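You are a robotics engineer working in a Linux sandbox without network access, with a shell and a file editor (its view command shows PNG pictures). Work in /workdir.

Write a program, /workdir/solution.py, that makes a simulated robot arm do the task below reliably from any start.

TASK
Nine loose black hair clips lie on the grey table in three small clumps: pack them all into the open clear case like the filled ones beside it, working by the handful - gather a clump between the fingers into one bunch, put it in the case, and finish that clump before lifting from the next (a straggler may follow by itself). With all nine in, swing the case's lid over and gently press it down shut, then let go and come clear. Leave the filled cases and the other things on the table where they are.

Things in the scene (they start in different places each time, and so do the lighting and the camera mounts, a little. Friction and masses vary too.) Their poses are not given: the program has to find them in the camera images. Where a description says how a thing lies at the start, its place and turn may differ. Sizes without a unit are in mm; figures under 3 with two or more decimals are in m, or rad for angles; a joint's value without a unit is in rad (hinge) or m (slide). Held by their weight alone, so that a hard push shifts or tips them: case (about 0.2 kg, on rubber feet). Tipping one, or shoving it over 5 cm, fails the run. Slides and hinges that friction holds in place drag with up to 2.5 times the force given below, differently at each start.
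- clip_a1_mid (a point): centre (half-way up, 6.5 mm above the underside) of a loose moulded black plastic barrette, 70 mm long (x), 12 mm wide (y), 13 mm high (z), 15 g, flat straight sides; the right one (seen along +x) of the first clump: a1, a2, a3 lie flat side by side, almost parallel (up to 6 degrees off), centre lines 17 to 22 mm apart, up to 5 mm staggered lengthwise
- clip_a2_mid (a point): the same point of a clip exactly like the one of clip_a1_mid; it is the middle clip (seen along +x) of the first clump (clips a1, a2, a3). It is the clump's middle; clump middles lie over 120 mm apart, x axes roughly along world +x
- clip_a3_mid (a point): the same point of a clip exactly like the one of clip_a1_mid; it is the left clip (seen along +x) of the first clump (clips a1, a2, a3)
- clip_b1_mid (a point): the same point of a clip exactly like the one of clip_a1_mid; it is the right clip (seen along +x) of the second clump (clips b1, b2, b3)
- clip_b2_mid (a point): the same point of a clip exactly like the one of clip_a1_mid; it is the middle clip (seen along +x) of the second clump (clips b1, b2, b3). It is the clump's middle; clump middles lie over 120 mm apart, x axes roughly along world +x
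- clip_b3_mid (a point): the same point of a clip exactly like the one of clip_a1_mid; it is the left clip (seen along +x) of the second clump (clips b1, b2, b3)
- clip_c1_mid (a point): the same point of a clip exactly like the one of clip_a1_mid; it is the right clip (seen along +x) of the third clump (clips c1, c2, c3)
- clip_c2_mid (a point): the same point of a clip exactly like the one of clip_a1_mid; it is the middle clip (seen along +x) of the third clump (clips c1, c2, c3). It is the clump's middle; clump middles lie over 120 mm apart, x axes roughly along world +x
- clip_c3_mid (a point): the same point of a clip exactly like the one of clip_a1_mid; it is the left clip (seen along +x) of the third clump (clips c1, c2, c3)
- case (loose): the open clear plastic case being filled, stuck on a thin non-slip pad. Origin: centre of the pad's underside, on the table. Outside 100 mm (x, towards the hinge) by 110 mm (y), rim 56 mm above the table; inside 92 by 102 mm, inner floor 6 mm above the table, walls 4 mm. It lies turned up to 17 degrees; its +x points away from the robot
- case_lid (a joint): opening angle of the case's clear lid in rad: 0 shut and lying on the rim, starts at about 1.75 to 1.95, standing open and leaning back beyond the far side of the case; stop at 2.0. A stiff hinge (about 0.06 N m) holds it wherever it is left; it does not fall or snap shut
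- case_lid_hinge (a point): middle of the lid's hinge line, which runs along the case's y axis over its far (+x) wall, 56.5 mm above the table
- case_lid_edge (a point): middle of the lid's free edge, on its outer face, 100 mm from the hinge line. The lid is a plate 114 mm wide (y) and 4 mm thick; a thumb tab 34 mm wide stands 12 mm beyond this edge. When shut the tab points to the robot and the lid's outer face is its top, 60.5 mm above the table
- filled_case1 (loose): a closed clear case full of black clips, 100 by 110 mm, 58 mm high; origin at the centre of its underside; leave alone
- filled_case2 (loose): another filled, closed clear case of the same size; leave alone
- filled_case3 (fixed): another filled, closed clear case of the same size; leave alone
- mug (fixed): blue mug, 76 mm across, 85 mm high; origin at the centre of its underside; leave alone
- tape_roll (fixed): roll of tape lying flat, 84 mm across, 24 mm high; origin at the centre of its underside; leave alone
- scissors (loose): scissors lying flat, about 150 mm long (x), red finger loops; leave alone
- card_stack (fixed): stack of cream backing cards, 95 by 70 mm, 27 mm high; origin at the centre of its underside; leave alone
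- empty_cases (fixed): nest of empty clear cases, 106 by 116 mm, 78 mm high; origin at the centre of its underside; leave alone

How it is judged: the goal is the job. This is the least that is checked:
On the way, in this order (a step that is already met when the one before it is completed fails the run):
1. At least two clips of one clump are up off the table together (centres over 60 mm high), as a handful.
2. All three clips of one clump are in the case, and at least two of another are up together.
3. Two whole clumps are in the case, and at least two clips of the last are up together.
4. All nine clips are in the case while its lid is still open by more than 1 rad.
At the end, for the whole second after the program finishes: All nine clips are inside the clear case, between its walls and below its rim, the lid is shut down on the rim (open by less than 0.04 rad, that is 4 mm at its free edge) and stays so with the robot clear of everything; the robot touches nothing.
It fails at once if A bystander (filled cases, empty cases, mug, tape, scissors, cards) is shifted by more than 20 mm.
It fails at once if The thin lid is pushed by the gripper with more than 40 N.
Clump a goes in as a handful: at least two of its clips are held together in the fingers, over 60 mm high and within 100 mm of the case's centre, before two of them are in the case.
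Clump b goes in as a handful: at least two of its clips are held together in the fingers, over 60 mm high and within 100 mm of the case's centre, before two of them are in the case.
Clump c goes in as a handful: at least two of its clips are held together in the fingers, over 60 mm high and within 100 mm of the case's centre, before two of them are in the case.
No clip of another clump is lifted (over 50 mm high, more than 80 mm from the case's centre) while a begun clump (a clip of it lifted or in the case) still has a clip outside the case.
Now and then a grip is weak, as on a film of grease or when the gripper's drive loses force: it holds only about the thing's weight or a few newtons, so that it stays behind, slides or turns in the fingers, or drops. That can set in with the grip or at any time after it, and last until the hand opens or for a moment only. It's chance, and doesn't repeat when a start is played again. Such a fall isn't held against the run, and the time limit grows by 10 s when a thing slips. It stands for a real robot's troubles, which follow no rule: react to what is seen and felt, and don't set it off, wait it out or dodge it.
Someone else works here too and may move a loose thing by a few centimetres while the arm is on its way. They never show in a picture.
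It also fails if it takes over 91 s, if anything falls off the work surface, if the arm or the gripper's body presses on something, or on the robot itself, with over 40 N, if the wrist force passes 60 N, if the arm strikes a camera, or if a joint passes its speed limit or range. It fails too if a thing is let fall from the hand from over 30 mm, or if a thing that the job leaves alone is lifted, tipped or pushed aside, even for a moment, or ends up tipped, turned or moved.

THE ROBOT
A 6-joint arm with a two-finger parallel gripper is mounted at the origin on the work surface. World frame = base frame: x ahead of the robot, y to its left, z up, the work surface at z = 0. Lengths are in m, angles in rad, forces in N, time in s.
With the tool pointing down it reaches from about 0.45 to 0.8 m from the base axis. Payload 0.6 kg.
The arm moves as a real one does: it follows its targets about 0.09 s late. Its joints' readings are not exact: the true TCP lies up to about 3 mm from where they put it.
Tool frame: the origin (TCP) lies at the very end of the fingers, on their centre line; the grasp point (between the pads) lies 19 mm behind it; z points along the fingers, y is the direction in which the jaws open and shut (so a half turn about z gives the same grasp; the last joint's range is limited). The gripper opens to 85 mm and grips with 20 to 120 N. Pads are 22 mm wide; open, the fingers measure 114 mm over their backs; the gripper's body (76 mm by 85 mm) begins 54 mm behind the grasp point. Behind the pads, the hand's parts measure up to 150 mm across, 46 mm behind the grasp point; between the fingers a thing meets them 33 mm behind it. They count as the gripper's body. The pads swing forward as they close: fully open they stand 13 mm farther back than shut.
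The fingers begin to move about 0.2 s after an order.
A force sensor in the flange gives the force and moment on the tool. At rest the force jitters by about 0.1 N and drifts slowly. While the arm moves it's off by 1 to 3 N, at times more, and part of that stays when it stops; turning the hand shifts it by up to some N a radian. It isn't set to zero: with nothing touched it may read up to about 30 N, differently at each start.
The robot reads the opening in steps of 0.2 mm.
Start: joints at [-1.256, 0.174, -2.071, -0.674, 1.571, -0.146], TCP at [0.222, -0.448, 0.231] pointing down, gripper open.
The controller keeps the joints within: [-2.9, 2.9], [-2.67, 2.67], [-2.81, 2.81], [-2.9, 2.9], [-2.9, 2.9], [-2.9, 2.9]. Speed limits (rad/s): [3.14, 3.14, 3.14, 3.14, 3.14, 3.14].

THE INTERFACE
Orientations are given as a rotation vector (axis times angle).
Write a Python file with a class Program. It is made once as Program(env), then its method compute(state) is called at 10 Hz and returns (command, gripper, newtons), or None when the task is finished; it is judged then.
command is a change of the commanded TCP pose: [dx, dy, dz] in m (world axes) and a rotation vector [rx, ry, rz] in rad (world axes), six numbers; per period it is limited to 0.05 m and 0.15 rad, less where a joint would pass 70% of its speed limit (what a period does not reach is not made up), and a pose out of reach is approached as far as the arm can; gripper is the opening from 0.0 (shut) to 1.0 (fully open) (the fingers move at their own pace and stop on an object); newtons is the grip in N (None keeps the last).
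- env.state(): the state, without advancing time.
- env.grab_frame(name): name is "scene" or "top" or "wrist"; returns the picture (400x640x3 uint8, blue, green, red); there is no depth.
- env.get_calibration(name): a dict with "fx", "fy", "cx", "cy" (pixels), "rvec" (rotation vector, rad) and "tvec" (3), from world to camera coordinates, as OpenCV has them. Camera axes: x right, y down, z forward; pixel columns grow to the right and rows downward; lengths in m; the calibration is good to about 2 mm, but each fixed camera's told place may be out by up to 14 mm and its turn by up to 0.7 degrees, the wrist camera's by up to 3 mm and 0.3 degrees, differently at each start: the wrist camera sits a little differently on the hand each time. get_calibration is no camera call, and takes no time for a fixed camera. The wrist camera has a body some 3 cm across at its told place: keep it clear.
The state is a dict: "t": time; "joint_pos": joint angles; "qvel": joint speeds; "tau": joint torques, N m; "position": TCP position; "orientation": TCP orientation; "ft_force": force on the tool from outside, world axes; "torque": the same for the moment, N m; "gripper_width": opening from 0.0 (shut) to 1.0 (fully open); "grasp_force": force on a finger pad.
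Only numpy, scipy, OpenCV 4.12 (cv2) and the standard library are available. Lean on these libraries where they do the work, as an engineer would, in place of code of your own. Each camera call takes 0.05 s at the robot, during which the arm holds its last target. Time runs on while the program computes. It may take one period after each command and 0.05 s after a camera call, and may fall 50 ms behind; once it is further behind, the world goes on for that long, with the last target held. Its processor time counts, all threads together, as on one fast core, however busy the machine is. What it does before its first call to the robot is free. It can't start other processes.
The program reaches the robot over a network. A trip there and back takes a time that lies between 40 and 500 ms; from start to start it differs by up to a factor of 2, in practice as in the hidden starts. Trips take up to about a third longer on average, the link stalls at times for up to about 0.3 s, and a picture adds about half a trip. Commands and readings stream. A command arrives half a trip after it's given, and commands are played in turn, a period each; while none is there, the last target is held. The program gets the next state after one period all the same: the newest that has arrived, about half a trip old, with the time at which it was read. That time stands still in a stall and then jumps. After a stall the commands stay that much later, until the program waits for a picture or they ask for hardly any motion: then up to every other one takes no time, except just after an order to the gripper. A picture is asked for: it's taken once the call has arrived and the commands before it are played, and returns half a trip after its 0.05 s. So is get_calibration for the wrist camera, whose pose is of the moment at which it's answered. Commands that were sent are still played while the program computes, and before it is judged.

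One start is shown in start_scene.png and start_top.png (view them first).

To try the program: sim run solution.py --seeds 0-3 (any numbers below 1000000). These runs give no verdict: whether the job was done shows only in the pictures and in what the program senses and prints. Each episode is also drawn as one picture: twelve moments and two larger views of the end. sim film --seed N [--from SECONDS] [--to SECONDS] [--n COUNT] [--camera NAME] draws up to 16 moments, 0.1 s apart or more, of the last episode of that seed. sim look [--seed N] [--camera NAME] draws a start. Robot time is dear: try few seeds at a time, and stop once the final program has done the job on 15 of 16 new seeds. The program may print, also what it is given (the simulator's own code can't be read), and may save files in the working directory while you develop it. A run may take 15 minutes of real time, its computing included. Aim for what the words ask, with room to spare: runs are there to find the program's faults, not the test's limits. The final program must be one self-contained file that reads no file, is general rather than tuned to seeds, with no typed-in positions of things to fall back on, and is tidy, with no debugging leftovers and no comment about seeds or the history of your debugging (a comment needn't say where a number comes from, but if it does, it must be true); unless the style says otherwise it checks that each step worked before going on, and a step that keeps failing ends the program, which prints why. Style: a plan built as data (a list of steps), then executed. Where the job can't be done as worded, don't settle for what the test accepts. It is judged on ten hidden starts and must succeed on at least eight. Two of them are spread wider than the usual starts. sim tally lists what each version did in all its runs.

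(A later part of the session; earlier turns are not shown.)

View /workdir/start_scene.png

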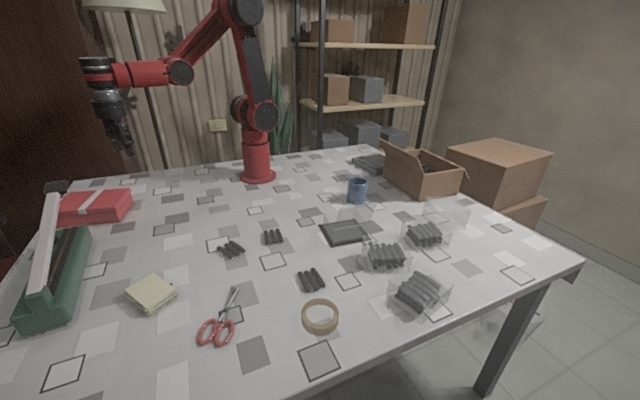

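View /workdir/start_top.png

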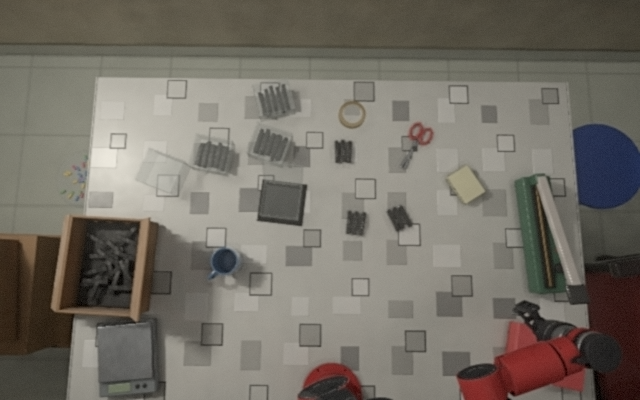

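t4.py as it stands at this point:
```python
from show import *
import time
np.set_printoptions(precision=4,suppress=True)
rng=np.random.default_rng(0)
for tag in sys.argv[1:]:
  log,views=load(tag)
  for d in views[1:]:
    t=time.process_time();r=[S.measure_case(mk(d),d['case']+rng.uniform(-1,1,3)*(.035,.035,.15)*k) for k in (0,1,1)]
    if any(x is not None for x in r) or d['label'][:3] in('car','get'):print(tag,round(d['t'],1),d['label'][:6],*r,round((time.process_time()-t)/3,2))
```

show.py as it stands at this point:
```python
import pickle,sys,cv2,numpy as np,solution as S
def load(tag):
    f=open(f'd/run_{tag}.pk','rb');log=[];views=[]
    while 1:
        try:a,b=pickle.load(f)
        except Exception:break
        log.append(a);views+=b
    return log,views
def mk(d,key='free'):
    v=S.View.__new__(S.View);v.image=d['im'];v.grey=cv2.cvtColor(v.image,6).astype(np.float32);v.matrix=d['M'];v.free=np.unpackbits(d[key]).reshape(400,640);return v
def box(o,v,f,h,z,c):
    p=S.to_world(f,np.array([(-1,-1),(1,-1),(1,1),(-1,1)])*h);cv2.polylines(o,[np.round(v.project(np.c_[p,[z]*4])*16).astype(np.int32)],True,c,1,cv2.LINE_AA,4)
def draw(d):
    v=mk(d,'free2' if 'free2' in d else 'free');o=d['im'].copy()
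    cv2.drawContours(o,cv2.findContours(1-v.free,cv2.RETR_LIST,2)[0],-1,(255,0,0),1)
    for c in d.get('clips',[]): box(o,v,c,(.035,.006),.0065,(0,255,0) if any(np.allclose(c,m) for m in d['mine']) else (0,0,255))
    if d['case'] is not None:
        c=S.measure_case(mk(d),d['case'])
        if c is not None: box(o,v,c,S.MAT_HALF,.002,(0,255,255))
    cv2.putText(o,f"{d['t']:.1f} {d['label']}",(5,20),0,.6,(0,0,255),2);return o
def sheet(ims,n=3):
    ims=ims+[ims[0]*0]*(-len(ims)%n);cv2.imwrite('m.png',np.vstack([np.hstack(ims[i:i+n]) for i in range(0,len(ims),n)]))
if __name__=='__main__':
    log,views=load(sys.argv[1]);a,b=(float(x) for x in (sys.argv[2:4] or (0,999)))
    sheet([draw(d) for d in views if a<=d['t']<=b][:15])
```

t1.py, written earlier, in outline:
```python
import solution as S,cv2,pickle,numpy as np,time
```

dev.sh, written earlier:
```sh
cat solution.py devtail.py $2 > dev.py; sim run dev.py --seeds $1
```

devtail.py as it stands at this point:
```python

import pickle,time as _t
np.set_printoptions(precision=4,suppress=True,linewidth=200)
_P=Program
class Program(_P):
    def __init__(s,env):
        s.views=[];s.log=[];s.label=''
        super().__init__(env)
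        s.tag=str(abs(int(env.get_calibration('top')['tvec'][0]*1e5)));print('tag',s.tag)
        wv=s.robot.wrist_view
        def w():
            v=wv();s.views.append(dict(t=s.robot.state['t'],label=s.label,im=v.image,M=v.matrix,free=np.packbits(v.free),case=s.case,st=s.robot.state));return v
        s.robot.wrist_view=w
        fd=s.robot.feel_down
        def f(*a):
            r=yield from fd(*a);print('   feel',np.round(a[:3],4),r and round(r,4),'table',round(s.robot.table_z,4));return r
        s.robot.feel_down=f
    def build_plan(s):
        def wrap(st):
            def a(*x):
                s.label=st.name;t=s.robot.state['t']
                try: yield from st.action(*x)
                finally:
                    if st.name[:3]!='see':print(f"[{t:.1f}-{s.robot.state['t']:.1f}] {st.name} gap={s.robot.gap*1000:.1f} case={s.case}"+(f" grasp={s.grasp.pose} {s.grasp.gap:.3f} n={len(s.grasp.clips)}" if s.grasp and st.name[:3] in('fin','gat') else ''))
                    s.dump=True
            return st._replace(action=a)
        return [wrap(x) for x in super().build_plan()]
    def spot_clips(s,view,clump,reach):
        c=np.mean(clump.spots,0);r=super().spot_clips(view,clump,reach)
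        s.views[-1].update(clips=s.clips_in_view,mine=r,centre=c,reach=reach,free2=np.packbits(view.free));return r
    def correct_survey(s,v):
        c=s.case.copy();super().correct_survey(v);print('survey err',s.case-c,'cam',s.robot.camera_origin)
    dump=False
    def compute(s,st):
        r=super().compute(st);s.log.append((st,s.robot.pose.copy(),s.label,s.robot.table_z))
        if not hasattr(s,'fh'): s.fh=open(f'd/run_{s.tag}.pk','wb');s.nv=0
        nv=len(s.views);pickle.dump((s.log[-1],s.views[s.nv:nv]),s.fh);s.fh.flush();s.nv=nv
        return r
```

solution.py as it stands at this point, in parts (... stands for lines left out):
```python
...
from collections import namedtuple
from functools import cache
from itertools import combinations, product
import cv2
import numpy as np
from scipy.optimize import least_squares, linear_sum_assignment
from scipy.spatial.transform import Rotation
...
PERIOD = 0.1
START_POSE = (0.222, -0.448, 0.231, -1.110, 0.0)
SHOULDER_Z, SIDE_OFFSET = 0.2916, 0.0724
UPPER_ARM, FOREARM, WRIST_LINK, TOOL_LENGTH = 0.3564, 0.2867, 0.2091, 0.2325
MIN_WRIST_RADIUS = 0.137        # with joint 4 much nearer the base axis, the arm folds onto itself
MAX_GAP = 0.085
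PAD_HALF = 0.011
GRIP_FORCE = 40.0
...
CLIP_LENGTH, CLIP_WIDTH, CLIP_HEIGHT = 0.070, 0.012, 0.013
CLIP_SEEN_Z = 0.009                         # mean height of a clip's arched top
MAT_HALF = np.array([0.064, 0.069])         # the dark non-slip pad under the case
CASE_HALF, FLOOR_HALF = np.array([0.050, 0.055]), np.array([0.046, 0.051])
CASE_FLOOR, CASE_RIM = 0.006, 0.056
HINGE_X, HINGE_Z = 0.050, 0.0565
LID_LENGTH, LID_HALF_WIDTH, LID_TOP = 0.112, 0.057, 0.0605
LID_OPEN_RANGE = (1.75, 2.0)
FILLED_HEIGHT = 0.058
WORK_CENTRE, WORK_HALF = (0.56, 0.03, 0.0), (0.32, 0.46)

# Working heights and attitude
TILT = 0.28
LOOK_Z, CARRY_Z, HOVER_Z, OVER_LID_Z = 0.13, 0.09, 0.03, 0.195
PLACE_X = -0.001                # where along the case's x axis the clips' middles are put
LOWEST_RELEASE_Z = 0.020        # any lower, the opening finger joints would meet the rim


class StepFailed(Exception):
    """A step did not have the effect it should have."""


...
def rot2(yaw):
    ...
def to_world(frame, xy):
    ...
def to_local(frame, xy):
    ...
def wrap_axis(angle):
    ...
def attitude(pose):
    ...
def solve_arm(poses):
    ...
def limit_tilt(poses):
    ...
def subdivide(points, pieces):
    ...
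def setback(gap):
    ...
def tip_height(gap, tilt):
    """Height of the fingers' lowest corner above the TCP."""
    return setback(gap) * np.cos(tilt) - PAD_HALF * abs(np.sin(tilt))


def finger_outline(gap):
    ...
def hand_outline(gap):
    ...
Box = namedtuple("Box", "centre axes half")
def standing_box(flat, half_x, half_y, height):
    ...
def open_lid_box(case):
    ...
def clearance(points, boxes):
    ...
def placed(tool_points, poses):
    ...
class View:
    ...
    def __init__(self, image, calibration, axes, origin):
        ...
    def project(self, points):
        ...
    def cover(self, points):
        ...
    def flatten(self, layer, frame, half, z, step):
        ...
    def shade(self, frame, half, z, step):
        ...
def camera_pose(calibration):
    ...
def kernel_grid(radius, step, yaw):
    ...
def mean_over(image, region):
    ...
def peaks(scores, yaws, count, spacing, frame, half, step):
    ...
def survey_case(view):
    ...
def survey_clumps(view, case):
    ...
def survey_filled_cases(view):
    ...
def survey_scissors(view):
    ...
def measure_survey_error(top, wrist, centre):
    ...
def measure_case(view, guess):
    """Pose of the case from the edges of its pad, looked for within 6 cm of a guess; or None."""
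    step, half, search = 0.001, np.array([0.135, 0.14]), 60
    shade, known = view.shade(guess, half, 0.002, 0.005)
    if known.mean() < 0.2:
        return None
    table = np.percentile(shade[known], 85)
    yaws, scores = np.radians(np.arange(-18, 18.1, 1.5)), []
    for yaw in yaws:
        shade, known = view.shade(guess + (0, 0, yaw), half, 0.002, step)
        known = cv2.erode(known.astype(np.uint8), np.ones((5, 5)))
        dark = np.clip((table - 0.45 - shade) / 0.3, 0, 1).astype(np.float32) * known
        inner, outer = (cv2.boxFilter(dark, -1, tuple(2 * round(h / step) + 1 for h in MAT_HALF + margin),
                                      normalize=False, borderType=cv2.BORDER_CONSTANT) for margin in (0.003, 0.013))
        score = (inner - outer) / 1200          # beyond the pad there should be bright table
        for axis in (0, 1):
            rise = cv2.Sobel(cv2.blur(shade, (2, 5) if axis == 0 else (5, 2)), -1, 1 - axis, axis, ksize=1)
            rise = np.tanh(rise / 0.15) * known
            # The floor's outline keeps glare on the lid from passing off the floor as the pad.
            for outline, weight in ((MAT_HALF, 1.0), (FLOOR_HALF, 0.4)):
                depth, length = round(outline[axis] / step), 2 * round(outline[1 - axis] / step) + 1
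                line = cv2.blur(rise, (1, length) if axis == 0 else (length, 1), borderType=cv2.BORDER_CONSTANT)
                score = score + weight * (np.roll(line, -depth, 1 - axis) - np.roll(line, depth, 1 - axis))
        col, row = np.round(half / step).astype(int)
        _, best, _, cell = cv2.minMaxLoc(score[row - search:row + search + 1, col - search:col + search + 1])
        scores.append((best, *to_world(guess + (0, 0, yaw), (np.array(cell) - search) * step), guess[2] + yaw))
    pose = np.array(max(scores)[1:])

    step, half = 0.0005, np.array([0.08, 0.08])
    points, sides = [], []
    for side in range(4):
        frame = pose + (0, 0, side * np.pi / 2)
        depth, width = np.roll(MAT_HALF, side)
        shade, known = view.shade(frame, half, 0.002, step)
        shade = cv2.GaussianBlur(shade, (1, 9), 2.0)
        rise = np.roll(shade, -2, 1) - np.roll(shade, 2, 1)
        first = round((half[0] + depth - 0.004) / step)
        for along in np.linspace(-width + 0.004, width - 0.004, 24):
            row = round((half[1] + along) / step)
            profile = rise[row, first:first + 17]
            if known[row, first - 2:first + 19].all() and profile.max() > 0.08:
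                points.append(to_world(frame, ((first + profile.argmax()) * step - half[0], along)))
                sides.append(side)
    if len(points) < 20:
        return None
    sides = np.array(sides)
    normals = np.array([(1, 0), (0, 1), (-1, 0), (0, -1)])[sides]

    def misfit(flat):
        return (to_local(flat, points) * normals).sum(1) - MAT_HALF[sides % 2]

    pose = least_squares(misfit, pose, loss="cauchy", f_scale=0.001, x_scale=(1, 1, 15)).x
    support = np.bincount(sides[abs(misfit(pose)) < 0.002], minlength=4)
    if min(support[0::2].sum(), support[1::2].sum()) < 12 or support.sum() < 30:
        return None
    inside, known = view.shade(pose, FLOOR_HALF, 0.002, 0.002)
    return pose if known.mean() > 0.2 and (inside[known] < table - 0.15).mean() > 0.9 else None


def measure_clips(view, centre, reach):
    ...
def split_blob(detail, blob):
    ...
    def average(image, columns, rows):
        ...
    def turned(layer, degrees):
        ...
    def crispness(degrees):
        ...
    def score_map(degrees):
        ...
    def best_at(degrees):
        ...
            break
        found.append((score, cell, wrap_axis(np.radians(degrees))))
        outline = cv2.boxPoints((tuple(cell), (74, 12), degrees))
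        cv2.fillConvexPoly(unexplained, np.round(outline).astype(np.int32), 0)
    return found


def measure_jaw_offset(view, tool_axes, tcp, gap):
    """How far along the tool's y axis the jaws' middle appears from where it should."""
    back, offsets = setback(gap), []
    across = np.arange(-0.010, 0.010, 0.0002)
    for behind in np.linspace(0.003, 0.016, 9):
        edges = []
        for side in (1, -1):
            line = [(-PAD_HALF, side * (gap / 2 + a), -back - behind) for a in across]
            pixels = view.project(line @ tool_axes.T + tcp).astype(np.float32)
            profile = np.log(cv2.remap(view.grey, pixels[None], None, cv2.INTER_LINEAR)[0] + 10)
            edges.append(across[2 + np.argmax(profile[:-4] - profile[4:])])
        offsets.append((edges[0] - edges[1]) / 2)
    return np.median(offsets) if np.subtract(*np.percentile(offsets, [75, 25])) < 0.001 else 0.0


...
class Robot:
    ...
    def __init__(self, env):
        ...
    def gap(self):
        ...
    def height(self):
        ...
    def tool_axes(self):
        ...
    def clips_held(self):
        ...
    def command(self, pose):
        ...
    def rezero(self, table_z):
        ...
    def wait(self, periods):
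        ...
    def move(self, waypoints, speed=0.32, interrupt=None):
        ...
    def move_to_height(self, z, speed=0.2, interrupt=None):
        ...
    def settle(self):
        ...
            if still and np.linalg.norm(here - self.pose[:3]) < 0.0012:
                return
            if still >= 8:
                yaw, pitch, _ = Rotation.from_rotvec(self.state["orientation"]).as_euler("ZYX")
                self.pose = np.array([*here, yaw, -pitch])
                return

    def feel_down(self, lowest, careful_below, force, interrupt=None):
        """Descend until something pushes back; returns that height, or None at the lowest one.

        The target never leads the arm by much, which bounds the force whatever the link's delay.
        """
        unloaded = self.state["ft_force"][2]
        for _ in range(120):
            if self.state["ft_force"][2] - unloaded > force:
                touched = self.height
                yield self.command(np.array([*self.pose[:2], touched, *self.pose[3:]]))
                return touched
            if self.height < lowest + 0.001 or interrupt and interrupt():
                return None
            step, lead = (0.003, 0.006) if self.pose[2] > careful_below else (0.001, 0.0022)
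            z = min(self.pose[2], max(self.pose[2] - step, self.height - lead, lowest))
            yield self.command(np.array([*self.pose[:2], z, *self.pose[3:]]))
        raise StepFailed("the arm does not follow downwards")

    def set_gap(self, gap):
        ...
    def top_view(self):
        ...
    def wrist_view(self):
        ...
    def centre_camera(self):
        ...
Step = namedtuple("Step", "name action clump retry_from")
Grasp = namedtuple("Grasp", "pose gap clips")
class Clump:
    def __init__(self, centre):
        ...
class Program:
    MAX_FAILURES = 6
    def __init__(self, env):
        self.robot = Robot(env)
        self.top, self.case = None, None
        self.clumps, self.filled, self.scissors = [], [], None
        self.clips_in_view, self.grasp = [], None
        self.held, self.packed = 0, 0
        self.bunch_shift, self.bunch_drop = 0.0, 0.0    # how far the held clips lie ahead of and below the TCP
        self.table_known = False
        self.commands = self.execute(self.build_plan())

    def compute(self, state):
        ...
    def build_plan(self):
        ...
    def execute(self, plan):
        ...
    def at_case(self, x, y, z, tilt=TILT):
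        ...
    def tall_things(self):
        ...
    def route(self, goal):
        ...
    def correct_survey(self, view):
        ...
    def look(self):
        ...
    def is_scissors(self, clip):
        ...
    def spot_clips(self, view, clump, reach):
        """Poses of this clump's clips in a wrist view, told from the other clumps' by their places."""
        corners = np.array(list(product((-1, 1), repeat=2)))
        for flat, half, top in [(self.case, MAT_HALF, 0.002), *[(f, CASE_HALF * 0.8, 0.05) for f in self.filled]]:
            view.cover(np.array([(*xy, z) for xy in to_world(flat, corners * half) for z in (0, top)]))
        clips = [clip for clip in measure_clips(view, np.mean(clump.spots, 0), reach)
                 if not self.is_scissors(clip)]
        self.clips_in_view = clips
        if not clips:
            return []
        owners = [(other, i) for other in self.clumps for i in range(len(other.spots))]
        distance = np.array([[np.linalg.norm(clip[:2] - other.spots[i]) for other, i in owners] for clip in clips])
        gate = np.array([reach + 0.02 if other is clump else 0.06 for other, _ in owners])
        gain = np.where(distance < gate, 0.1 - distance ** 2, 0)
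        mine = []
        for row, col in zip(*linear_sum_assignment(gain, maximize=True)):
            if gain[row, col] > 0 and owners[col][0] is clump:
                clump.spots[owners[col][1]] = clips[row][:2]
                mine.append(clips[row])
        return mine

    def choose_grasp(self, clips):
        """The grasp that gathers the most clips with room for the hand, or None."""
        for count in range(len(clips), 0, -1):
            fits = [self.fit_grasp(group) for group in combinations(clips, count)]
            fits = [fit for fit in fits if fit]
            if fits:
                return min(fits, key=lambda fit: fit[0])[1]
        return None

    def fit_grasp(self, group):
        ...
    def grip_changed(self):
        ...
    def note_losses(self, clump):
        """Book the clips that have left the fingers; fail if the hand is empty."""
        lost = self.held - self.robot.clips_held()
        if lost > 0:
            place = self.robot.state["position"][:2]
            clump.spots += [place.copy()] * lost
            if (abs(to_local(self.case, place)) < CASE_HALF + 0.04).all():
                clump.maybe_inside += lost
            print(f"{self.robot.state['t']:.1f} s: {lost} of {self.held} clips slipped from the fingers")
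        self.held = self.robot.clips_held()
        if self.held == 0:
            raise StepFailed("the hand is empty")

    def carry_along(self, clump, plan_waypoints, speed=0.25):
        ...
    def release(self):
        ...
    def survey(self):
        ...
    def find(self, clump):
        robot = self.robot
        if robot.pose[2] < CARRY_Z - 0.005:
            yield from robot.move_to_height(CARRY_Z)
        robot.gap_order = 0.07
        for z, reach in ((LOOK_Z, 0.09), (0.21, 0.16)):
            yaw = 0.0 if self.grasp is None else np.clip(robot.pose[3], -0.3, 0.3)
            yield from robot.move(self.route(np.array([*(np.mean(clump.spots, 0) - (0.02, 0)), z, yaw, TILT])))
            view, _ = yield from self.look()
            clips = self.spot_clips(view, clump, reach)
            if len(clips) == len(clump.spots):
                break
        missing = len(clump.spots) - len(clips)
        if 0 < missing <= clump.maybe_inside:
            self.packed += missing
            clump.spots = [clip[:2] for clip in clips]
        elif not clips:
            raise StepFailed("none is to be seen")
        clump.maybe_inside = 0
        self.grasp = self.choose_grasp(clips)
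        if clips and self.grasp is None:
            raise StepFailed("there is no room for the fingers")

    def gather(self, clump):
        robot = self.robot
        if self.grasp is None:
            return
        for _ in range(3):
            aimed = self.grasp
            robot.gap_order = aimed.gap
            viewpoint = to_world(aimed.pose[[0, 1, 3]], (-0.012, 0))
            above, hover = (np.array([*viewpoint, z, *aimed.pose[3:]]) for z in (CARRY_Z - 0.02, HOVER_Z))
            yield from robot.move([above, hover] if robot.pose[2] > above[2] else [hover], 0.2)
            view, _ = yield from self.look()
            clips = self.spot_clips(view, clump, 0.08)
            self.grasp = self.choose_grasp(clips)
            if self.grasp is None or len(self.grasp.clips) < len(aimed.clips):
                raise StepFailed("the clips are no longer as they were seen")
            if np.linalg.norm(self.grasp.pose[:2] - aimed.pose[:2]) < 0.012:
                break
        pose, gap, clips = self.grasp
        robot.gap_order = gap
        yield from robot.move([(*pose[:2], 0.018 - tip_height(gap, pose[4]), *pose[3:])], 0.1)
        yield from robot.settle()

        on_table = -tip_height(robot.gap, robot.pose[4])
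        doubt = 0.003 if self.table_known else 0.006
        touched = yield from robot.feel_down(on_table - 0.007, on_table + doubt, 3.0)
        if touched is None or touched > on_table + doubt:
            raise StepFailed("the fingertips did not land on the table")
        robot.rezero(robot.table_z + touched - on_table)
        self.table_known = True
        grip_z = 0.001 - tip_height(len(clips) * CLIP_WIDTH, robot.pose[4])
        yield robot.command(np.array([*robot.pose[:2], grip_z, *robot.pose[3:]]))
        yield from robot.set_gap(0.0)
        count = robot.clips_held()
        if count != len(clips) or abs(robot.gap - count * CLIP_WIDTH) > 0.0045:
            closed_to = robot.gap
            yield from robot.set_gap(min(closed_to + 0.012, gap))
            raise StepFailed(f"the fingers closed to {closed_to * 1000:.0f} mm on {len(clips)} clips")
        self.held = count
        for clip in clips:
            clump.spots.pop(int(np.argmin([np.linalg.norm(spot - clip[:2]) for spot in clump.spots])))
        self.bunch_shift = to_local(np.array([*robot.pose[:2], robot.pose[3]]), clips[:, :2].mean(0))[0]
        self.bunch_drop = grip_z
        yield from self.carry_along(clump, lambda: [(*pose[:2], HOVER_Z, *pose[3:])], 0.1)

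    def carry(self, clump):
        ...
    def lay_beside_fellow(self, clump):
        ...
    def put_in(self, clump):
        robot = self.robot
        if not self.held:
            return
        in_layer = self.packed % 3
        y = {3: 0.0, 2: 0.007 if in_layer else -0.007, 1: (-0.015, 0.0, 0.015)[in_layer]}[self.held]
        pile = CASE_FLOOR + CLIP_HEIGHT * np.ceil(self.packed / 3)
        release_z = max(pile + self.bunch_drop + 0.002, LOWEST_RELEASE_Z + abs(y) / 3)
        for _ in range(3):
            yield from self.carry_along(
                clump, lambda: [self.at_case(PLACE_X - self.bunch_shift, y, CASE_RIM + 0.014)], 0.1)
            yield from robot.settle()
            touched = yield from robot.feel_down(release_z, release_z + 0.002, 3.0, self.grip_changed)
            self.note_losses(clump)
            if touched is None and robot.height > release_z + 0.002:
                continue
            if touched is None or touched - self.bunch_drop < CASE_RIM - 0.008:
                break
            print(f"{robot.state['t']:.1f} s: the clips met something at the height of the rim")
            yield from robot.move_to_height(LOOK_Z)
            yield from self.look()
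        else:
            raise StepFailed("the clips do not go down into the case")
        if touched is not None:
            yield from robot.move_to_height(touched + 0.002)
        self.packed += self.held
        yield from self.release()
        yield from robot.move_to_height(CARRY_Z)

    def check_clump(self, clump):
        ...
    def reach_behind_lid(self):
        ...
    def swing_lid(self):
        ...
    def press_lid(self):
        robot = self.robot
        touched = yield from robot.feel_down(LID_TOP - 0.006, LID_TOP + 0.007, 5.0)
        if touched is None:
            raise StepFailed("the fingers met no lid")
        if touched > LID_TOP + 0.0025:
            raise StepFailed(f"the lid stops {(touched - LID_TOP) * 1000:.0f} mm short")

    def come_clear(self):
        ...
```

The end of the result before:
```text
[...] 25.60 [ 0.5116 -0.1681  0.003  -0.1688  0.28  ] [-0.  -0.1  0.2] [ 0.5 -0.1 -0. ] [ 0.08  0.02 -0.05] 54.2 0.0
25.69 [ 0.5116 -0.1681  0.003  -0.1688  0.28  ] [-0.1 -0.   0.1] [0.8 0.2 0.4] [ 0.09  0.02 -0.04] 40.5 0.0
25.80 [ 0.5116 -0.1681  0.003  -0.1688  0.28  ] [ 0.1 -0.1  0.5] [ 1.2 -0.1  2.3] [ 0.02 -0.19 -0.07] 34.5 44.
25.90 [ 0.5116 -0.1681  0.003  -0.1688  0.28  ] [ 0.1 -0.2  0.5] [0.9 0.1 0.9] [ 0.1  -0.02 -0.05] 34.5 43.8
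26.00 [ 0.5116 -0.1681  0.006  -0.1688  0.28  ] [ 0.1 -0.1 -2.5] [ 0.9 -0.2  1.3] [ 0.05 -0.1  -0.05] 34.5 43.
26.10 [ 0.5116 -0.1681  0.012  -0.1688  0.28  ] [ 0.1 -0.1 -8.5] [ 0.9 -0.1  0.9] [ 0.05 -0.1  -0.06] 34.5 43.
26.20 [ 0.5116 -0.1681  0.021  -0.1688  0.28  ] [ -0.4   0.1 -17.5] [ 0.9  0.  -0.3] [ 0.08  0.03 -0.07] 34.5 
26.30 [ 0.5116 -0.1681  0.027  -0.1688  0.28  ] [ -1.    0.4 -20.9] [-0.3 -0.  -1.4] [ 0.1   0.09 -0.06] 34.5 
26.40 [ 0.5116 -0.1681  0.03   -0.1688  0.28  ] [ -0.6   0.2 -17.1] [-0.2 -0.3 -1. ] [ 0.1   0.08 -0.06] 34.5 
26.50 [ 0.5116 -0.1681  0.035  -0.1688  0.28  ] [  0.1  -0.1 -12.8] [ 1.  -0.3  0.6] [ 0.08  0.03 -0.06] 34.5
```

```bash
cd /workdir; python3 - <<'E'
s=open('solution.py').read()
def rep(a,b):
    global s
    assert s.count(a)==1,(s.count(a),a)
    s=s.replace(a,b)
rep("view.shade(pose, FLOOR_HALF, 0.002, 0.002)","view.shade(pose, FLOOR_HALF + (0, 0.008), 0.002, 0.002)")
rep("known.mean() > 0.2 and (inside[known] < table - 0.15).mean() > 0.9","known.mean() > 0.05 and (inside[known] < table - 0.15).mean() > 0.85")
rep("force, interrupt=None):\n        \"\"\"Descend","force, interrupt=None, max_lead=0.006):\n        \"\"\"Descend")
rep("step, lead = (0.003, 0.006)","step, lead = (max_lead / 2.2, max_lead)")
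rep("release_z + 0.002, 3.0, self.grip_changed)","release_z, 3.0, self.grip_changed,\n                                                 0.009 if self.pile_is_tidy else 0.005)")
rep("        self.table_known = False\n","        self.table_known, self.pile_is_tidy = False, True\n")
rep("                clump.maybe_inside += lost\n","                clump.maybe_inside += lost\n                self.pile_is_tidy = False\n")
rep("""        robot = self.robot
        if robot.pose[2] < CARRY_Z - 0.005:""","""        robot = self.robot
        if self.held:
            return
        if robot.pose[2] < CARRY_Z - 0.005:""")
rep("        if self.grasp is None:\n            return\n","        if self.held or self.grasp is None:\n            return\n")
open('solution.py','w').write(s)
E
python3 t4.py 3098 1919 3030 4287 | grep None; bash dev.sh 6,36,39,34
```

```text
seed 6: ran (57.21 s, 1.82 s of it while the program computed)
  peaks (forces smoothed over 0.04 s; joint_speed as a share of its limit): {'wrist_N': 15.07, 'joint_speed': 0.46}
  printed:
    tag 3098
    [0.0-0.5] survey the table gap=84.9 case=[0.496 0.11  0.2  ]
    survey err [-0.002  0.004  0.   ] cam [ 0.0844  0.0056 -0.1416]
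    [0.5-2.8] find the clips gap=70.0 case=[0.494 0.114 0.2  ] grasp=[ 0.5418 -0.1056 -0.0037  0.0814  0.28  ] 0.067 n=3
       feel [-0.0107  0.0023  3.    ] -0.0065 table 0.0
    [2.8-8.9] gather a handful gap=34.5 case=[0.494 0.114 0.2  ] grasp=[ 0.5428 -0.1058 -0.0037  0.0814  0.28  ] 0.067 n=3
    [8.9-12.0] carry it over the case gap=34.5 case=[0.498  0.1134 0.2302]
       feel [0.02 0.02 3.  ] None table -0.0028
    [12.0-16.2] put it in gap=40.5 case=[0.498  0.1134 0.2302]
    [16.2-18.2] find the clips gap=70.0 case=[0.498  0.1134 0.2302] grasp=[ 0.5645 -0.2048 -0.0042  0.3665  0.28  ] 0.069 n=3
       feel [-0.011 -0.001  3.   ] -0.004 table -0.0028
    [18.2-23.8] gather a handful gap=34.5 case=[0.498  0.1134 0.2302] grasp=[ 0.565  -0.2052 -0.0041  0.3607  0.28  ] 0.068 n=3
    [23.8-27.3] carry it over the case gap=34.5 case=[0.4981 0.1134 0.2291]
       feel [0.024 0.024 3.   ] None table -0.0028
    [27.3-30.8] put it in gap=40.5 case=[0.4981 0.1134 0.2291]
    [30.8-33.4] find the clips gap=70.0 case=[0.4981 0.1134 0.2291] grasp=[ 0.6122 -0.2894 -0.003   0.2036  0.28  ] 0.065 n=3
       feel [-0.01 -0.    3.  ] -0.0033 table -0.0028
    [33.4-38.4] gather a handful gap=34.5 case=[0.4981 0.1134 0.2291] grasp=[ 0.6127 -0.2897 -0.003   0.1978  0.28  ] 0.064 n=3
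    [38.4-42.4] carry it over the case gap=34.5 case=[0.4982 0.1131 0.2342]
       feel [0.037 0.037 3.   ] None table -0.0031
    [42.4-45.5] put it in gap=40.5 case=[0.4982 0.1131 0.2342]
    [45.5-49.1] get behind the lid gap=0.0 case=[0.497  0.114  0.2347]
    [49.1-52.6] swing the lid over gap=0.0 case=[0.497  0.114  0.2347]
       feel [0.0545 0.0675 5.    ] 0.0621 table -0.0031
    [52.6-54.4] press the lid shut gap=0.0 case=[0.497  0.114  0.2347]
    [54.4-55.8] come clear gap=0.0 case=[0.497  0.114  0.2347]
    55.8 s: 9 clips packed and the lid shut.
seed 36: ran (25.79 s, 2.66 s of it while the program computed)
  peaks (forces smoothed over 0.04 s; joint_speed as a share of its limit): {'wrist_N': 8.94, 'joint_speed': 0.43}
  printed:
    tag 1919
    [0.0-0.5] survey the table gap=84.9 case=[ 0.412  0.178 -0.2  ]
    survey err [0.002 0.008 0.   ] cam [ 0.0844  0.0054 -0.1415]
    [0.5-2.3] find the clips gap=70.0 case=[ 0.414  0.186 -0.2  ] grasp=[ 0.4115 -0.1753 -0.0031 -0.1455  0.28  ] 0.065 n=3
       feel [-0.0101  0.0029  3.    ] -0.0055 table 0.0
    [2.3-7.8] gather a handful gap=34.5 case=[ 0.414  0.186 -0.2  ] grasp=[ 0.4118 -0.1755 -0.0031 -0.1397  0.28  ] 0.065 n=3
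    [7.8-11.4] carry it over the case gap=34.5 case=[ 0.4148  0.1824 -0.1815]
       feel [0.02 0.02 3.  ] None table -0.0025
    [11.4-15.5] put it in gap=40.5 case=[ 0.4148  0.1824 -0.1815]
    [15.5-18.1] find the clips gap=70.0 case=[ 0.4148  0.1824 -0.1815]
    18.1 s, clump 2: find the clips: there is no room for the fingers
    [18.1-19.4] find the clips gap=70.0 case=[ 0.4148  0.1824 -0.1815]
    19.4 s, clump 2: find the clips: there is no room for the fingers
    [19.4-20.3] find the clips gap=70.0 case=[ 0.4148  0.1824 -0.1815]
    20.3 s, clump 2: find the clips: there is no room for the fingers
    [20.3-21.2] find the clips gap=70.0 case=[ 0.4148  0.1824 -0.1815]
    21.2 s, clump 2: find the clips: there is no room for the fingers
    [21.2-22.2] find the clips gap=70.0 case=[ 0.4148  0.1824 -0.1815]
    22.2 s, clump 2: find the clips: there is no room for the fingers
    [22.2-23.2] find the clips gap=70.0 case=[ 0.4148  0.1824 -0.1815]
    23.2 s, clump 2: find the clips: there is no room for the fingers
    Giving up: 'clump 2: find the clips' keeps failing.
seed 39: ran (61.49 s, 1.72 s of it while the program computed)
  peaks (forces smoothed over 0.04 s; joint_speed as a share of its limit): {'wrist_N': 12.99, 'joint_speed': 0.44}
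  printed:
    tag 4287
    [0.1-0.6] survey the table gap=84.9 case=[0.496 0.214 0.1  ]
    survey err [-0.004  0.002  0.   ] cam [ 0.0844  0.0052 -0.1415]
    [0.6-3.5] find the clips gap=70.0 case=[0.4963 0.2148 0.0971] grasp=[ 0.5529  0.0848 -0.0039  0.128   0.28  ] 0.068 n=3
       feel [-0.0105  0.0025  3.    ] -0.0063 table 0.0
    [3.5-9.5] gather a handful gap=34.3 case=[0.4963 0.2148 0.0971] grasp=[ 0.5535  0.0848 -0.0035  0.128   0.28  ] 0.067 n=3
    [9.5-14.9] carry it over the case gap=34.3 case=[0.4962 0.2161 0.1005]
       feel [0.02 0.02 3.  ] None table -0.0028
    [14.9-19.7] put it in gap=40.3 case=[0.4962 0.2161 0.1005]
    [19.7-21.8] find the clips gap=70.0 case=[0.4962 0.2161 0.1005] grasp=[ 0.5109 -0.1675 -0.0033 -0.1572  0.28  ] 0.066 n=3
       feel [-0.0105 -0.0005  3.    ] -0.0034 table -0.0028
    [21.8-27.3] gather a handful gap=34.5 case=[0.4962 0.2161 0.1005] grasp=[ 0.5115 -0.1684 -0.0034 -0.1629  0.28  ] 0.066 n=3
    [27.3-31.0] carry it over the case gap=34.5 case=[0.4967 0.2168 0.1002]
       feel [0.024 0.024 3.   ] None table -0.0027
    [31.0-34.8] put it in gap=40.5 case=[0.4967 0.2168 0.1002]
    [34.8-37.4] find the clips gap=70.0 case=[0.4967 0.2168 0.1002] grasp=[ 0.5593 -0.289  -0.0036 -0.1047  0.28  ] 0.067 n=3
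       feel [-0.0107 -0.0007  3.    ] -0.004 table -0.0027
    [37.4-42.5] gather a handful gap=34.5 case=[0.4967 0.2168 0.1002] grasp=[ 0.5604 -0.2898 -0.0037 -0.1105  0.28  ] 0.067 n=3
    [42.5-46.9] carry it over the case gap=34.5 case=[0.4964 0.2168 0.1002]
       feel [0.037 0.037 3.   ] None table -0.003
    [46.9-50.0] put it in gap=40.5 case=[0.4964 0.2168 0.1002]
    [50.0-53.4] get behind the lid gap=0.0 case=[0.4957 0.2164 0.1011]
    [53.4-56.7] swing the lid over gap=-0.0 case=[0.4957 0.2164 0.1011]
       feel [0.0545 0.0675 5.    ] 0.0619 table -0.003
    [56.7-58.8] press the lid shut gap=0.0 case=[0.4957 0.2164 0.1011]
    [58.8-60.1] come clear gap=0.0 case=[0.4957 0.2164 0.1011]
    60.1 s: 9 clips packed and the lid shut.
seed 34: ran (58.18 s, 1.52 s of it while the program computed)
  peaks (forces smoothed over 0.04 s; joint_speed as a share of its limit): {'wrist_N': 13.88, 'joint_speed': 0.45}
  printed:
    tag 3030
    [0.0-0.5] survey the table gap=84.9 case=[ 0.524  0.194 -0.3  ]
    survey err [-0.002  0.008  0.   ] cam [ 0.0844  0.0076 -0.1415]
    [0.5-3.1] find the clips gap=70.0 case=[ 0.5239  0.2024 -0.2897] grasp=[ 0.4551  0.0991 -0.0032  0.1513  0.28  ] 0.065 n=3
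       feel [-0.0103  0.0027  3.    ] -0.0059 table 0.0
    [3.1-9.6] gather a handful gap=34.3 case=[ 0.5243  0.2023 -0.2905] grasp=[ 0.4554  0.099  -0.0032  0.1571  0.28  ] 0.065 n=3
    [9.6-12.9] carry it over the case gap=34.3 case=[ 0.526   0.2036 -0.2864]
       feel [0.02 0.02 3.  ] None table -0.0026
    [12.9-16.8] put it in gap=40.3 case=[ 0.526   0.2036 -0.2864]
    [16.8-18.5] find the clips gap=70.0 case=[ 0.526   0.2036 -0.2864] grasp=[ 0.5633 -0.0542 -0.0027  0.2327  0.28  ] 0.063 n=3
       feel [-0.01  0.    3.  ] -0.0032 table -0.0026
    [18.5-23.8] gather a handful gap=34.5 case=[ 0.526   0.2036 -0.2864] grasp=[ 0.5637 -0.0554 -0.003   0.2327  0.28  ] 0.064 n=3
    [23.8-27.5] carry it over the case gap=34.5 case=[ 0.5257  0.2037 -0.2863]
       feel [0.024 0.024 3.   ] None table -0.0028
    [27.5-31.1] put it in gap=40.5 case=[ 0.5257  0.2037 -0.2863]
    [31.1-33.4] find the clips gap=70.0 case=[ 0.5257  0.2037 -0.2863] grasp=[ 0.3926 -0.228  -0.0026  0.5352  0.28  ] 0.063 n=3
       feel [-0.0097  0.0003  3.    ] -0.0022 table -0.0028
    [33.4-38.7] gather a handful gap=34.5 case=[ 0.5257  0.2037 -0.2863] grasp=[ 0.3934 -0.2296 -0.0026  0.5294  0.28  ] 0.063 n=3
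    [38.7-42.9] carry it over the case gap=34.5 case=[ 0.5257  0.2038 -0.2916]
       feel [0.037 0.037 3.   ] None table -0.0023
    [42.9-46.2] put it in gap=40.5 case=[ 0.5257  0.2038 -0.2916]
    [46.2-49.6] get behind the lid gap=0.0 case=[ 0.5248  0.2041 -0.2834]
    [49.6-53.0] swing the lid over gap=-0.0 case=[ 0.5248  0.2041 -0.2834]
       feel [0.0545 0.0675 5.    ] 0.0612 table -0.0023
    [53.0-55.3] press the lid shut gap=0.0 case=[ 0.5248  0.2041 -0.2834]
    [55.3-56.8] come clear gap=0.0 case=[ 0.5248  0.2041 -0.2834]
    56.8 s: 9 clips packed and the lid shut.
seed 6 drawn, picture: /workdir/pics/film_20_6.png
seed 34 drawn, picture: /workdir/pics/film_20_34.png
seed 36 drawn, picture: /workdir/pics/film_20_36.png
seed 39 drawn, picture: /workdir/pics/film_20_39.png
4 run
```

```bash
cd /workdir; python3 - <<'E'
from show import *
d=[d for d in load(1919)[1] if d['t']>18][1]
o=draw(d);v=mk(d)
import t1
im=cv2.imread('looks/top_36.png');k=t1.cal[36];top=S.View(im,k,*S.camera_pose(k))
e=S.measure_survey_error(top,v,d['st']['position'][:2]+(.04,0));print(e)
for s,f in S.survey_filled_cases(top)[:6]:
    f[:2]+=e;print(s,f)
    if np.linalg.norm(f[:2]-d['centre'])<.15 and np.linalg.norm(f[:2]-d['centre'])>.07: box(o,v,f,S.CASE_HALF,0,(0,0,255));box(o,v,f,S.CASE_HALF,.058,(255,0,255))
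print(d['clips'])
cv2.imwrite('m.png',np.vstack([cv2.resize(x,None,fx=2,fy=2,interpolation=2) for x in (o,d['im'])]))
E
```

View /workdir/m.png

```text
[ 0.008 -0.02 ]
0.4522325396537781 [ 0.611 -0.042 -0.36 ]
0.43465036153793335 [0.296 0.273 0.09 ]
0.42455142736434937 [0.68  0.186 0.18 ]
0.4176021218299866 [ 0.662 -0.18  -0.45 ]
0.41529643535614014 [ 0.413 -0.189 -0.   ]
0.4147369861602783 [ 0.383  0.159 -0.18 ]
[array([ 0.575 , -0.1343, -0.1745]), array([ 0.5755, -0.1539, -0.1222]), array([ 0.5746, -0.175 , -0.0873]), array([ 0.5746, -0.164 , -0.0873])]
```

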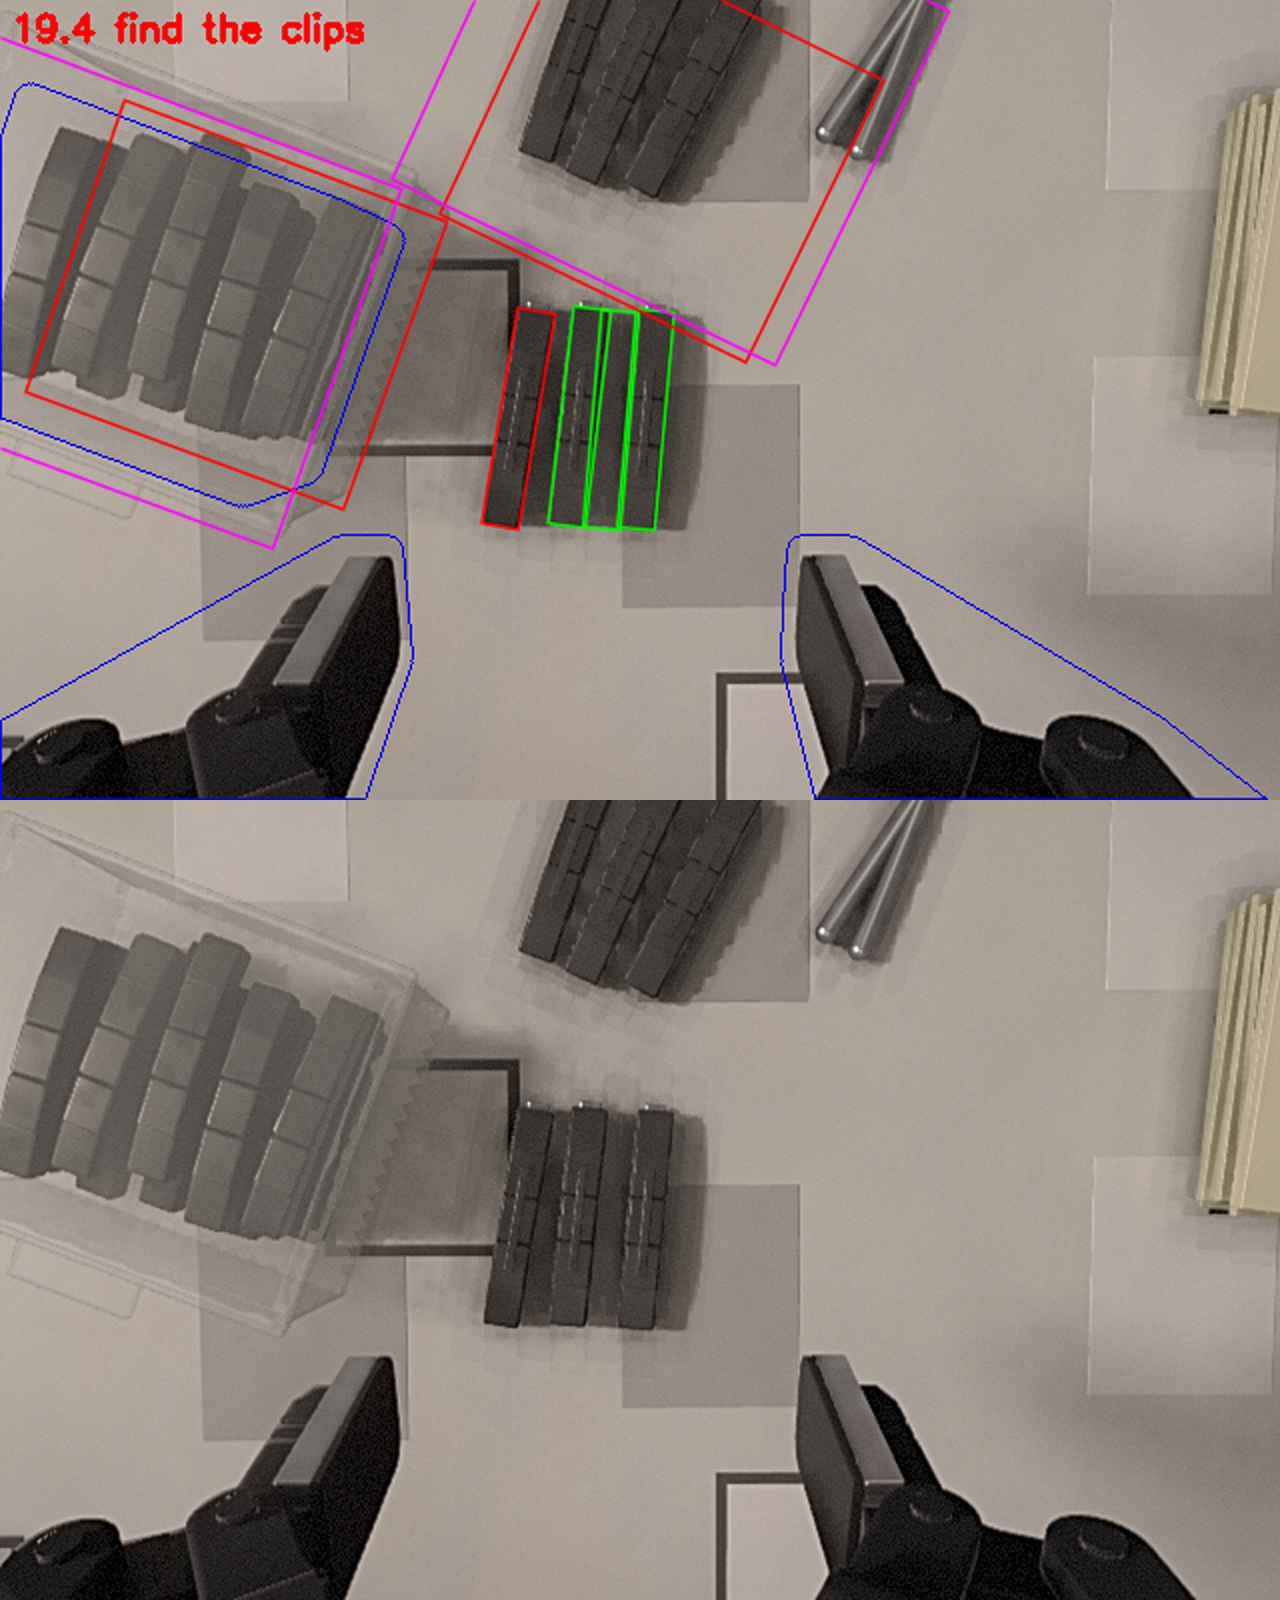

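```bash
cd /workdir; python3 - <<'E'
s=open('solution.py').read()
def rep(a,b):
    global s
    assert s.count(a)==1,(s.count(a),a)
    s=s.replace(a,b)
rep('''    """Height of the fingers' lowest corner above the TCP."""
    return setback(gap) * np.cos(tilt) - PAD_HALF * abs(np.sin(tilt))''','''    """Height above the TCP at which the fingers' lowest corner is felt to touch."""
    return (setback(gap) + 0.0015) * np.cos(tilt) - 0.0065 * abs(np.sin(tilt))''')
rep("LOWEST_RELEASE_Z = 0.020 ","LOWEST_RELEASE_Z = 0.0175")
rep("grip_z = 0.001 - tip","grip_z = 0.0012 - tip")
rep("""        touched = yield from robot.feel_down(LID_TOP - 0.006, LID_TOP + 0.007, 5.0)
""","""        shut = LID_TOP - tip_height(0, 0)
        touched = yield from robot.feel_down(shut - 0.006, shut + 0.003, 5.0)
""")
rep("touched > LID_TOP + 0.0025","touched > shut + 0.002")
rep("(touched - LID_TOP)","(touched - shut)")
a=s.index("        self.clips_in_view = clips\n");b=s.index("    def choose_grasp")
s=s[:a]+'''        owners = [(other, i) for other in self.clumps for i in range(len(other.spots))]
        gate = np.array([reach + 0.02 if other is clump else 0.06 for other, _ in owners])
        pairs = []
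        while clips:
            distance = np.array([[np.linalg.norm(clip[:2] - other.spots[i]) for other, i in owners] for clip in clips])
            gain = np.where(distance < gate, 0.1 - distance ** 2, 0)
            pairs = [pair for pair in zip(*linear_sum_assignment(gain, maximize=True)) if gain[pair] > 0]
            gaps = [i for i, clip in enumerate(clips) if is_sandwiched(clip, clips)]
            if len(pairs) == len(clips) or not gaps:
                break
            del clips[gaps[-1]]                 # one too many: the dark gap between two clips
        self.clips_in_view = clips
        mine = []
        for row, col in pairs:
            if owners[col][0] is clump:
                clump.spots[owners[col][1]] = clips[row][:2]
                mine.append(clips[row])
        return mine

'''+s[b:]
rep('''def measure_jaw_offset''','''def is_sandwiched(clip, clips):
    """Whether other clips lie right against both of a clip's sides."""
    along, across = to_local(clip, np.array(clips)[:, :2]).T
    close = across[(abs(along) < 0.02) & (abs(across) > 0.002) & (abs(across) < 0.0135)]
    return (close > 0).any() and (close < 0).any()


def measure_jaw_offset''')
open('solution.py','w').write(s)
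d=open('devtail.py').read()
d=d.replace("print('   feel',np.round(a[:3],4),r and round(r,4),'table',round(s.robot.table_z,4))","(r is not None and (a[2]>4 or a[0]>0)) and print('   feel',np.round(a[:3],4),r and round(r,4),'table',round(s.robot.table_z,4))")
d=d.replace("if st.name[:3]!='see':","if st.name[:3] in ('gat','put','get'):")
open('devtail.py','w').write(d)
E
bash dev.sh 36,5,26,32,12,27
```

```text
seed 36: ran (59.38 s, 1.61 s of it while the program computed)
  peaks (forces smoothed over 0.04 s; joint_speed as a share of its limit): {'wrist_N': 16.56, 'joint_speed': 0.48}
  printed:
    tag 1919
    survey err [0.002 0.008 0.   ] cam [ 0.0844  0.0054 -0.1415]
    [2.3-7.9] gather a handful gap=34.5 case=[ 0.414  0.186 -0.2  ] grasp=[ 0.4118 -0.1755 -0.0057 -0.1397  0.28  ] 0.065 n=3
    [11.7-15.8] put it in gap=40.5 case=[ 0.4146  0.1819 -0.1791]
    [18.4-24.0] gather a handful gap=34.3 case=[ 0.4146  0.1819 -0.1791] grasp=[ 0.5679 -0.1559 -0.0056 -0.128   0.28  ] 0.064 n=3
    [28.2-31.7] put it in gap=40.3 case=[ 0.4146  0.1824 -0.183 ]
    [34.8-40.0] gather a handful gap=34.5 case=[ 0.4146  0.1824 -0.183 ] grasp=[ 0.685  -0.1715 -0.0061 -0.4189  0.28  ] 0.066 n=3
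    [45.0-48.1] put it in gap=40.5 case=[ 0.4148  0.1824 -0.182 ]
    [48.1-51.7] get behind the lid gap=0.0 case=[ 0.4146  0.1818 -0.1801]
       feel [0.053 0.062 5.   ] 0.0595 table -0.0004
    58.0 s: 9 clips packed and the lid shut.
seed 5: ran (55.24 s, 1.66 s of it while the program computed)
  peaks (forces smoothed over 0.04 s; joint_speed as a share of its limit): {'wrist_N': 12.96, 'joint_speed': 0.43}
  printed:
    tag 5739
    survey err [0.002 0.    0.   ] cam [ 0.0844  0.006  -0.1416]
    [3.5-8.9] gather a handful gap=34.5 case=[0.478 0.214 0.   ] grasp=[ 0.5854  0.0729 -0.0062 -0.4234  0.28  ] 0.066 n=3
    [12.5-16.0] put it in gap=40.5 case=[ 0.479   0.2138 -0.033 ]
    [18.3-23.2] gather a handful gap=34.3 case=[ 0.479   0.2138 -0.033 ] grasp=[ 0.6744 -0.033  -0.0052 -0.2573  0.28  ] 0.062 n=3
    [27.1-30.5] put it in gap=40.3 case=[ 0.4784  0.2141 -0.0328]
    [32.4-37.2] gather a handful gap=34.3 case=[ 0.4784  0.2141 -0.0328] grasp=[ 0.5809 -0.1002 -0.0056 -0.1338  0.28  ] 0.064 n=3
    [41.4-44.4] put it in gap=40.3 case=[ 0.4792  0.214  -0.0372]
    [44.4-47.7] get behind the lid gap=0.0 case=[ 0.4786  0.2137 -0.0333]
       feel [0.053 0.062 5.   ] 0.0592 table -0.0002
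    53.9 s: 9 clips packed and the lid shut.
seed 26: ran (58.91 s, 1.49 s of it while the program computed)
  peaks (forces smoothed over 0.04 s; joint_speed as a share of its limit): {'wrist_N': 15.89, 'joint_speed': 0.48}
  printed:
    tag 5821
    survey err [ 0.012 -0.006  0.   ] cam [ 0.0844  0.0065 -0.1415]
    [2.6-8.2] gather a handful gap=34.5 case=[ 0.399   0.1448 -0.2364] grasp=[ 0.4312 -0.0356 -0.0068 -0.3432  0.28  ] 0.069 n=3
    [12.1-15.8] put it in gap=40.5 case=[ 0.3997  0.1467 -0.2415]
    [18.6-23.9] gather a handful gap=34.3 case=[ 0.3997  0.1467 -0.2415] grasp=[ 0.6004 -0.0779 -0.0066  0.1455  0.28  ] 0.068 n=3
    [28.2-32.0] put it in gap=40.3 case=[ 0.3998  0.1469 -0.2399]
    [34.4-39.8] gather a handful gap=34.5 case=[ 0.3998  0.1469 -0.2399] grasp=[ 0.3884 -0.2964 -0.0055 -0.9774  0.28  ] 0.063 n=3
    [44.0-47.1] put it in gap=40.5 case=[ 0.3997  0.1469 -0.2393]
    [47.1-50.8] get behind the lid gap=0.0 case=[ 0.3989  0.1467 -0.2371]
       feel [0.053 0.062 5.   ] 0.0591 table 0.0
    57.5 s: 9 clips packed and the lid shut.
seed 32: ran (58.67 s, 1.44 s of it while the program computed)
  peaks (forces smoothed over 0.04 s; joint_speed as a share of its limit): {'wrist_N': 14.93, 'joint_speed': 0.43}
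  printed:
    tag 8260
    survey err [-0.002 -0.024  0.   ] cam [ 0.0844  0.007  -0.1415]
    [3.4-9.3] gather a handful gap=34.3 case=[0.438 0.286 0.1  ] grasp=[ 0.5407  0.062  -0.0059  0.0582  0.28  ] 0.065 n=3
    [13.1-16.8] put it in gap=40.3 case=[0.4429 0.285  0.1222]
    [18.6-23.9] gather a handful gap=34.5 case=[0.4429 0.285  0.1222] grasp=[ 0.5453 -0.0211 -0.006   0.0348  0.28  ] 0.066 n=3
    [27.8-32.1] put it in gap=40.5 case=[0.4432 0.2852 0.1261]
    [34.6-39.8] gather a handful gap=34.5 case=[0.4432 0.2852 0.1261] grasp=[ 0.6142 -0.1778 -0.0058  0.1047  0.28  ] 0.065 n=3
    [44.4-47.7] put it in gap=40.5 case=[0.4431 0.285  0.1215]
    [47.7-51.1] get behind the lid gap=0.0 case=[0.4422 0.2847 0.1272]
       feel [0.053 0.062 5.   ] 0.0593 table -0.0003
    57.3 s: 9 clips packed and the lid shut.
seed 12: ran (64.09 s, 2.27 s of it while the program computed)
  peaks (forces smoothed over 0.04 s; joint_speed as a share of its limit): {'wrist_N': 12.31, 'joint_speed': 0.44}
  printed:
    tag 5207
    survey err [-0.004 -0.01   0.   ] cam [ 0.0844  0.0068 -0.1415]
    [3.2-8.5] gather a handful gap=34.5 case=[0.572 0.264 0.   ] grasp=[ 0.5283  0.0721 -0.0057  0.2211  0.28  ] 0.065 n=3
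    [13.4-17.1] put it in gap=40.5 case=[ 0.5734  0.2667 -0.0457]
    [19.2-24.8] gather a handful gap=34.5 case=[ 0.5734  0.2667 -0.0457] grasp=[ 0.6834 -0.1697 -0.0057 -0.7447  0.28  ] 0.065 n=3
    [30.9-35.0] put it in gap=40.5 case=[ 0.5737  0.2664 -0.0486]
    [37.6-43.1] gather a handful gap=34.5 case=[ 0.5737  0.2664 -0.0486] grasp=[ 0.5085 -0.2984 -0.0057 -0.7621  0.28  ] 0.065 n=3
    [50.0-53.1] put it in gap=40.5 case=[ 0.5732  0.2667 -0.0457]
    [53.1-56.3] get behind the lid gap=0.0 case=[ 0.5726  0.2666 -0.0475]
       feel [0.053 0.062 5.   ] 0.0589 table -0.0001
    62.7 s: 9 clips packed and the lid shut.
seed 27: ran (58.19 s, 1.65 s of it while the program computed)
  peaks (forces smoothed over 0.04 s; joint_speed as a share of its limit): {'wrist_N': 13.5, 'joint_speed': 0.41}; upsets: ['case was moved 32 mm at 2.3 s']
  printed:
    tag 4716
    survey err [-0.014  0.01   0.   ] cam [ 0.0844  0.0048 -0.1415]
    [3.1-8.7] gather a handful gap=34.5 case=[ 0.4712  0.1901 -0.2984] grasp=[ 0.4482  0.048  -0.0062 -0.192   0.28  ] 0.066 n=3
    [11.9-16.2] put it in gap=40.5 case=[ 0.472   0.1916 -0.2976]
    [18.5-23.7] gather a handful gap=34.5 case=[ 0.472   0.1916 -0.2976] grasp=[ 0.6235 -0.0442 -0.006  -0.1105  0.28  ] 0.066 n=3
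    [27.9-31.7] put it in gap=40.5 case=[ 0.472   0.1916 -0.2958]
    [34.0-39.3] gather a handful gap=34.5 case=[ 0.472   0.1916 -0.2958] grasp=[ 0.5936 -0.149  -0.0067  0.1454  0.28  ] 0.068 n=3
    [43.6-46.9] put it in gap=40.5 case=[ 0.4721  0.1917 -0.2961]
    [46.9-50.4] get behind the lid gap=0.0 case=[ 0.4716  0.1912 -0.294 ]
       feel [0.053 0.062 5.   ] 0.0593 table -0.0003
    56.8 s: 9 clips packed and the lid shut.
seed 5 drawn, picture: /workdir/pics/film_26_5.png
seed 12 drawn, picture: /workdir/pics/film_26_12.png
seed 26 drawn, picture: /workdir/pics/film_26_26.png
seed 27 drawn, picture: /workdir/pics/film_26_27.png
seed 32 drawn, picture: /workdir/pics/film_26_32.png
seed 36 drawn, picture: /workdir/pics/film_26_36.png
6 run
```

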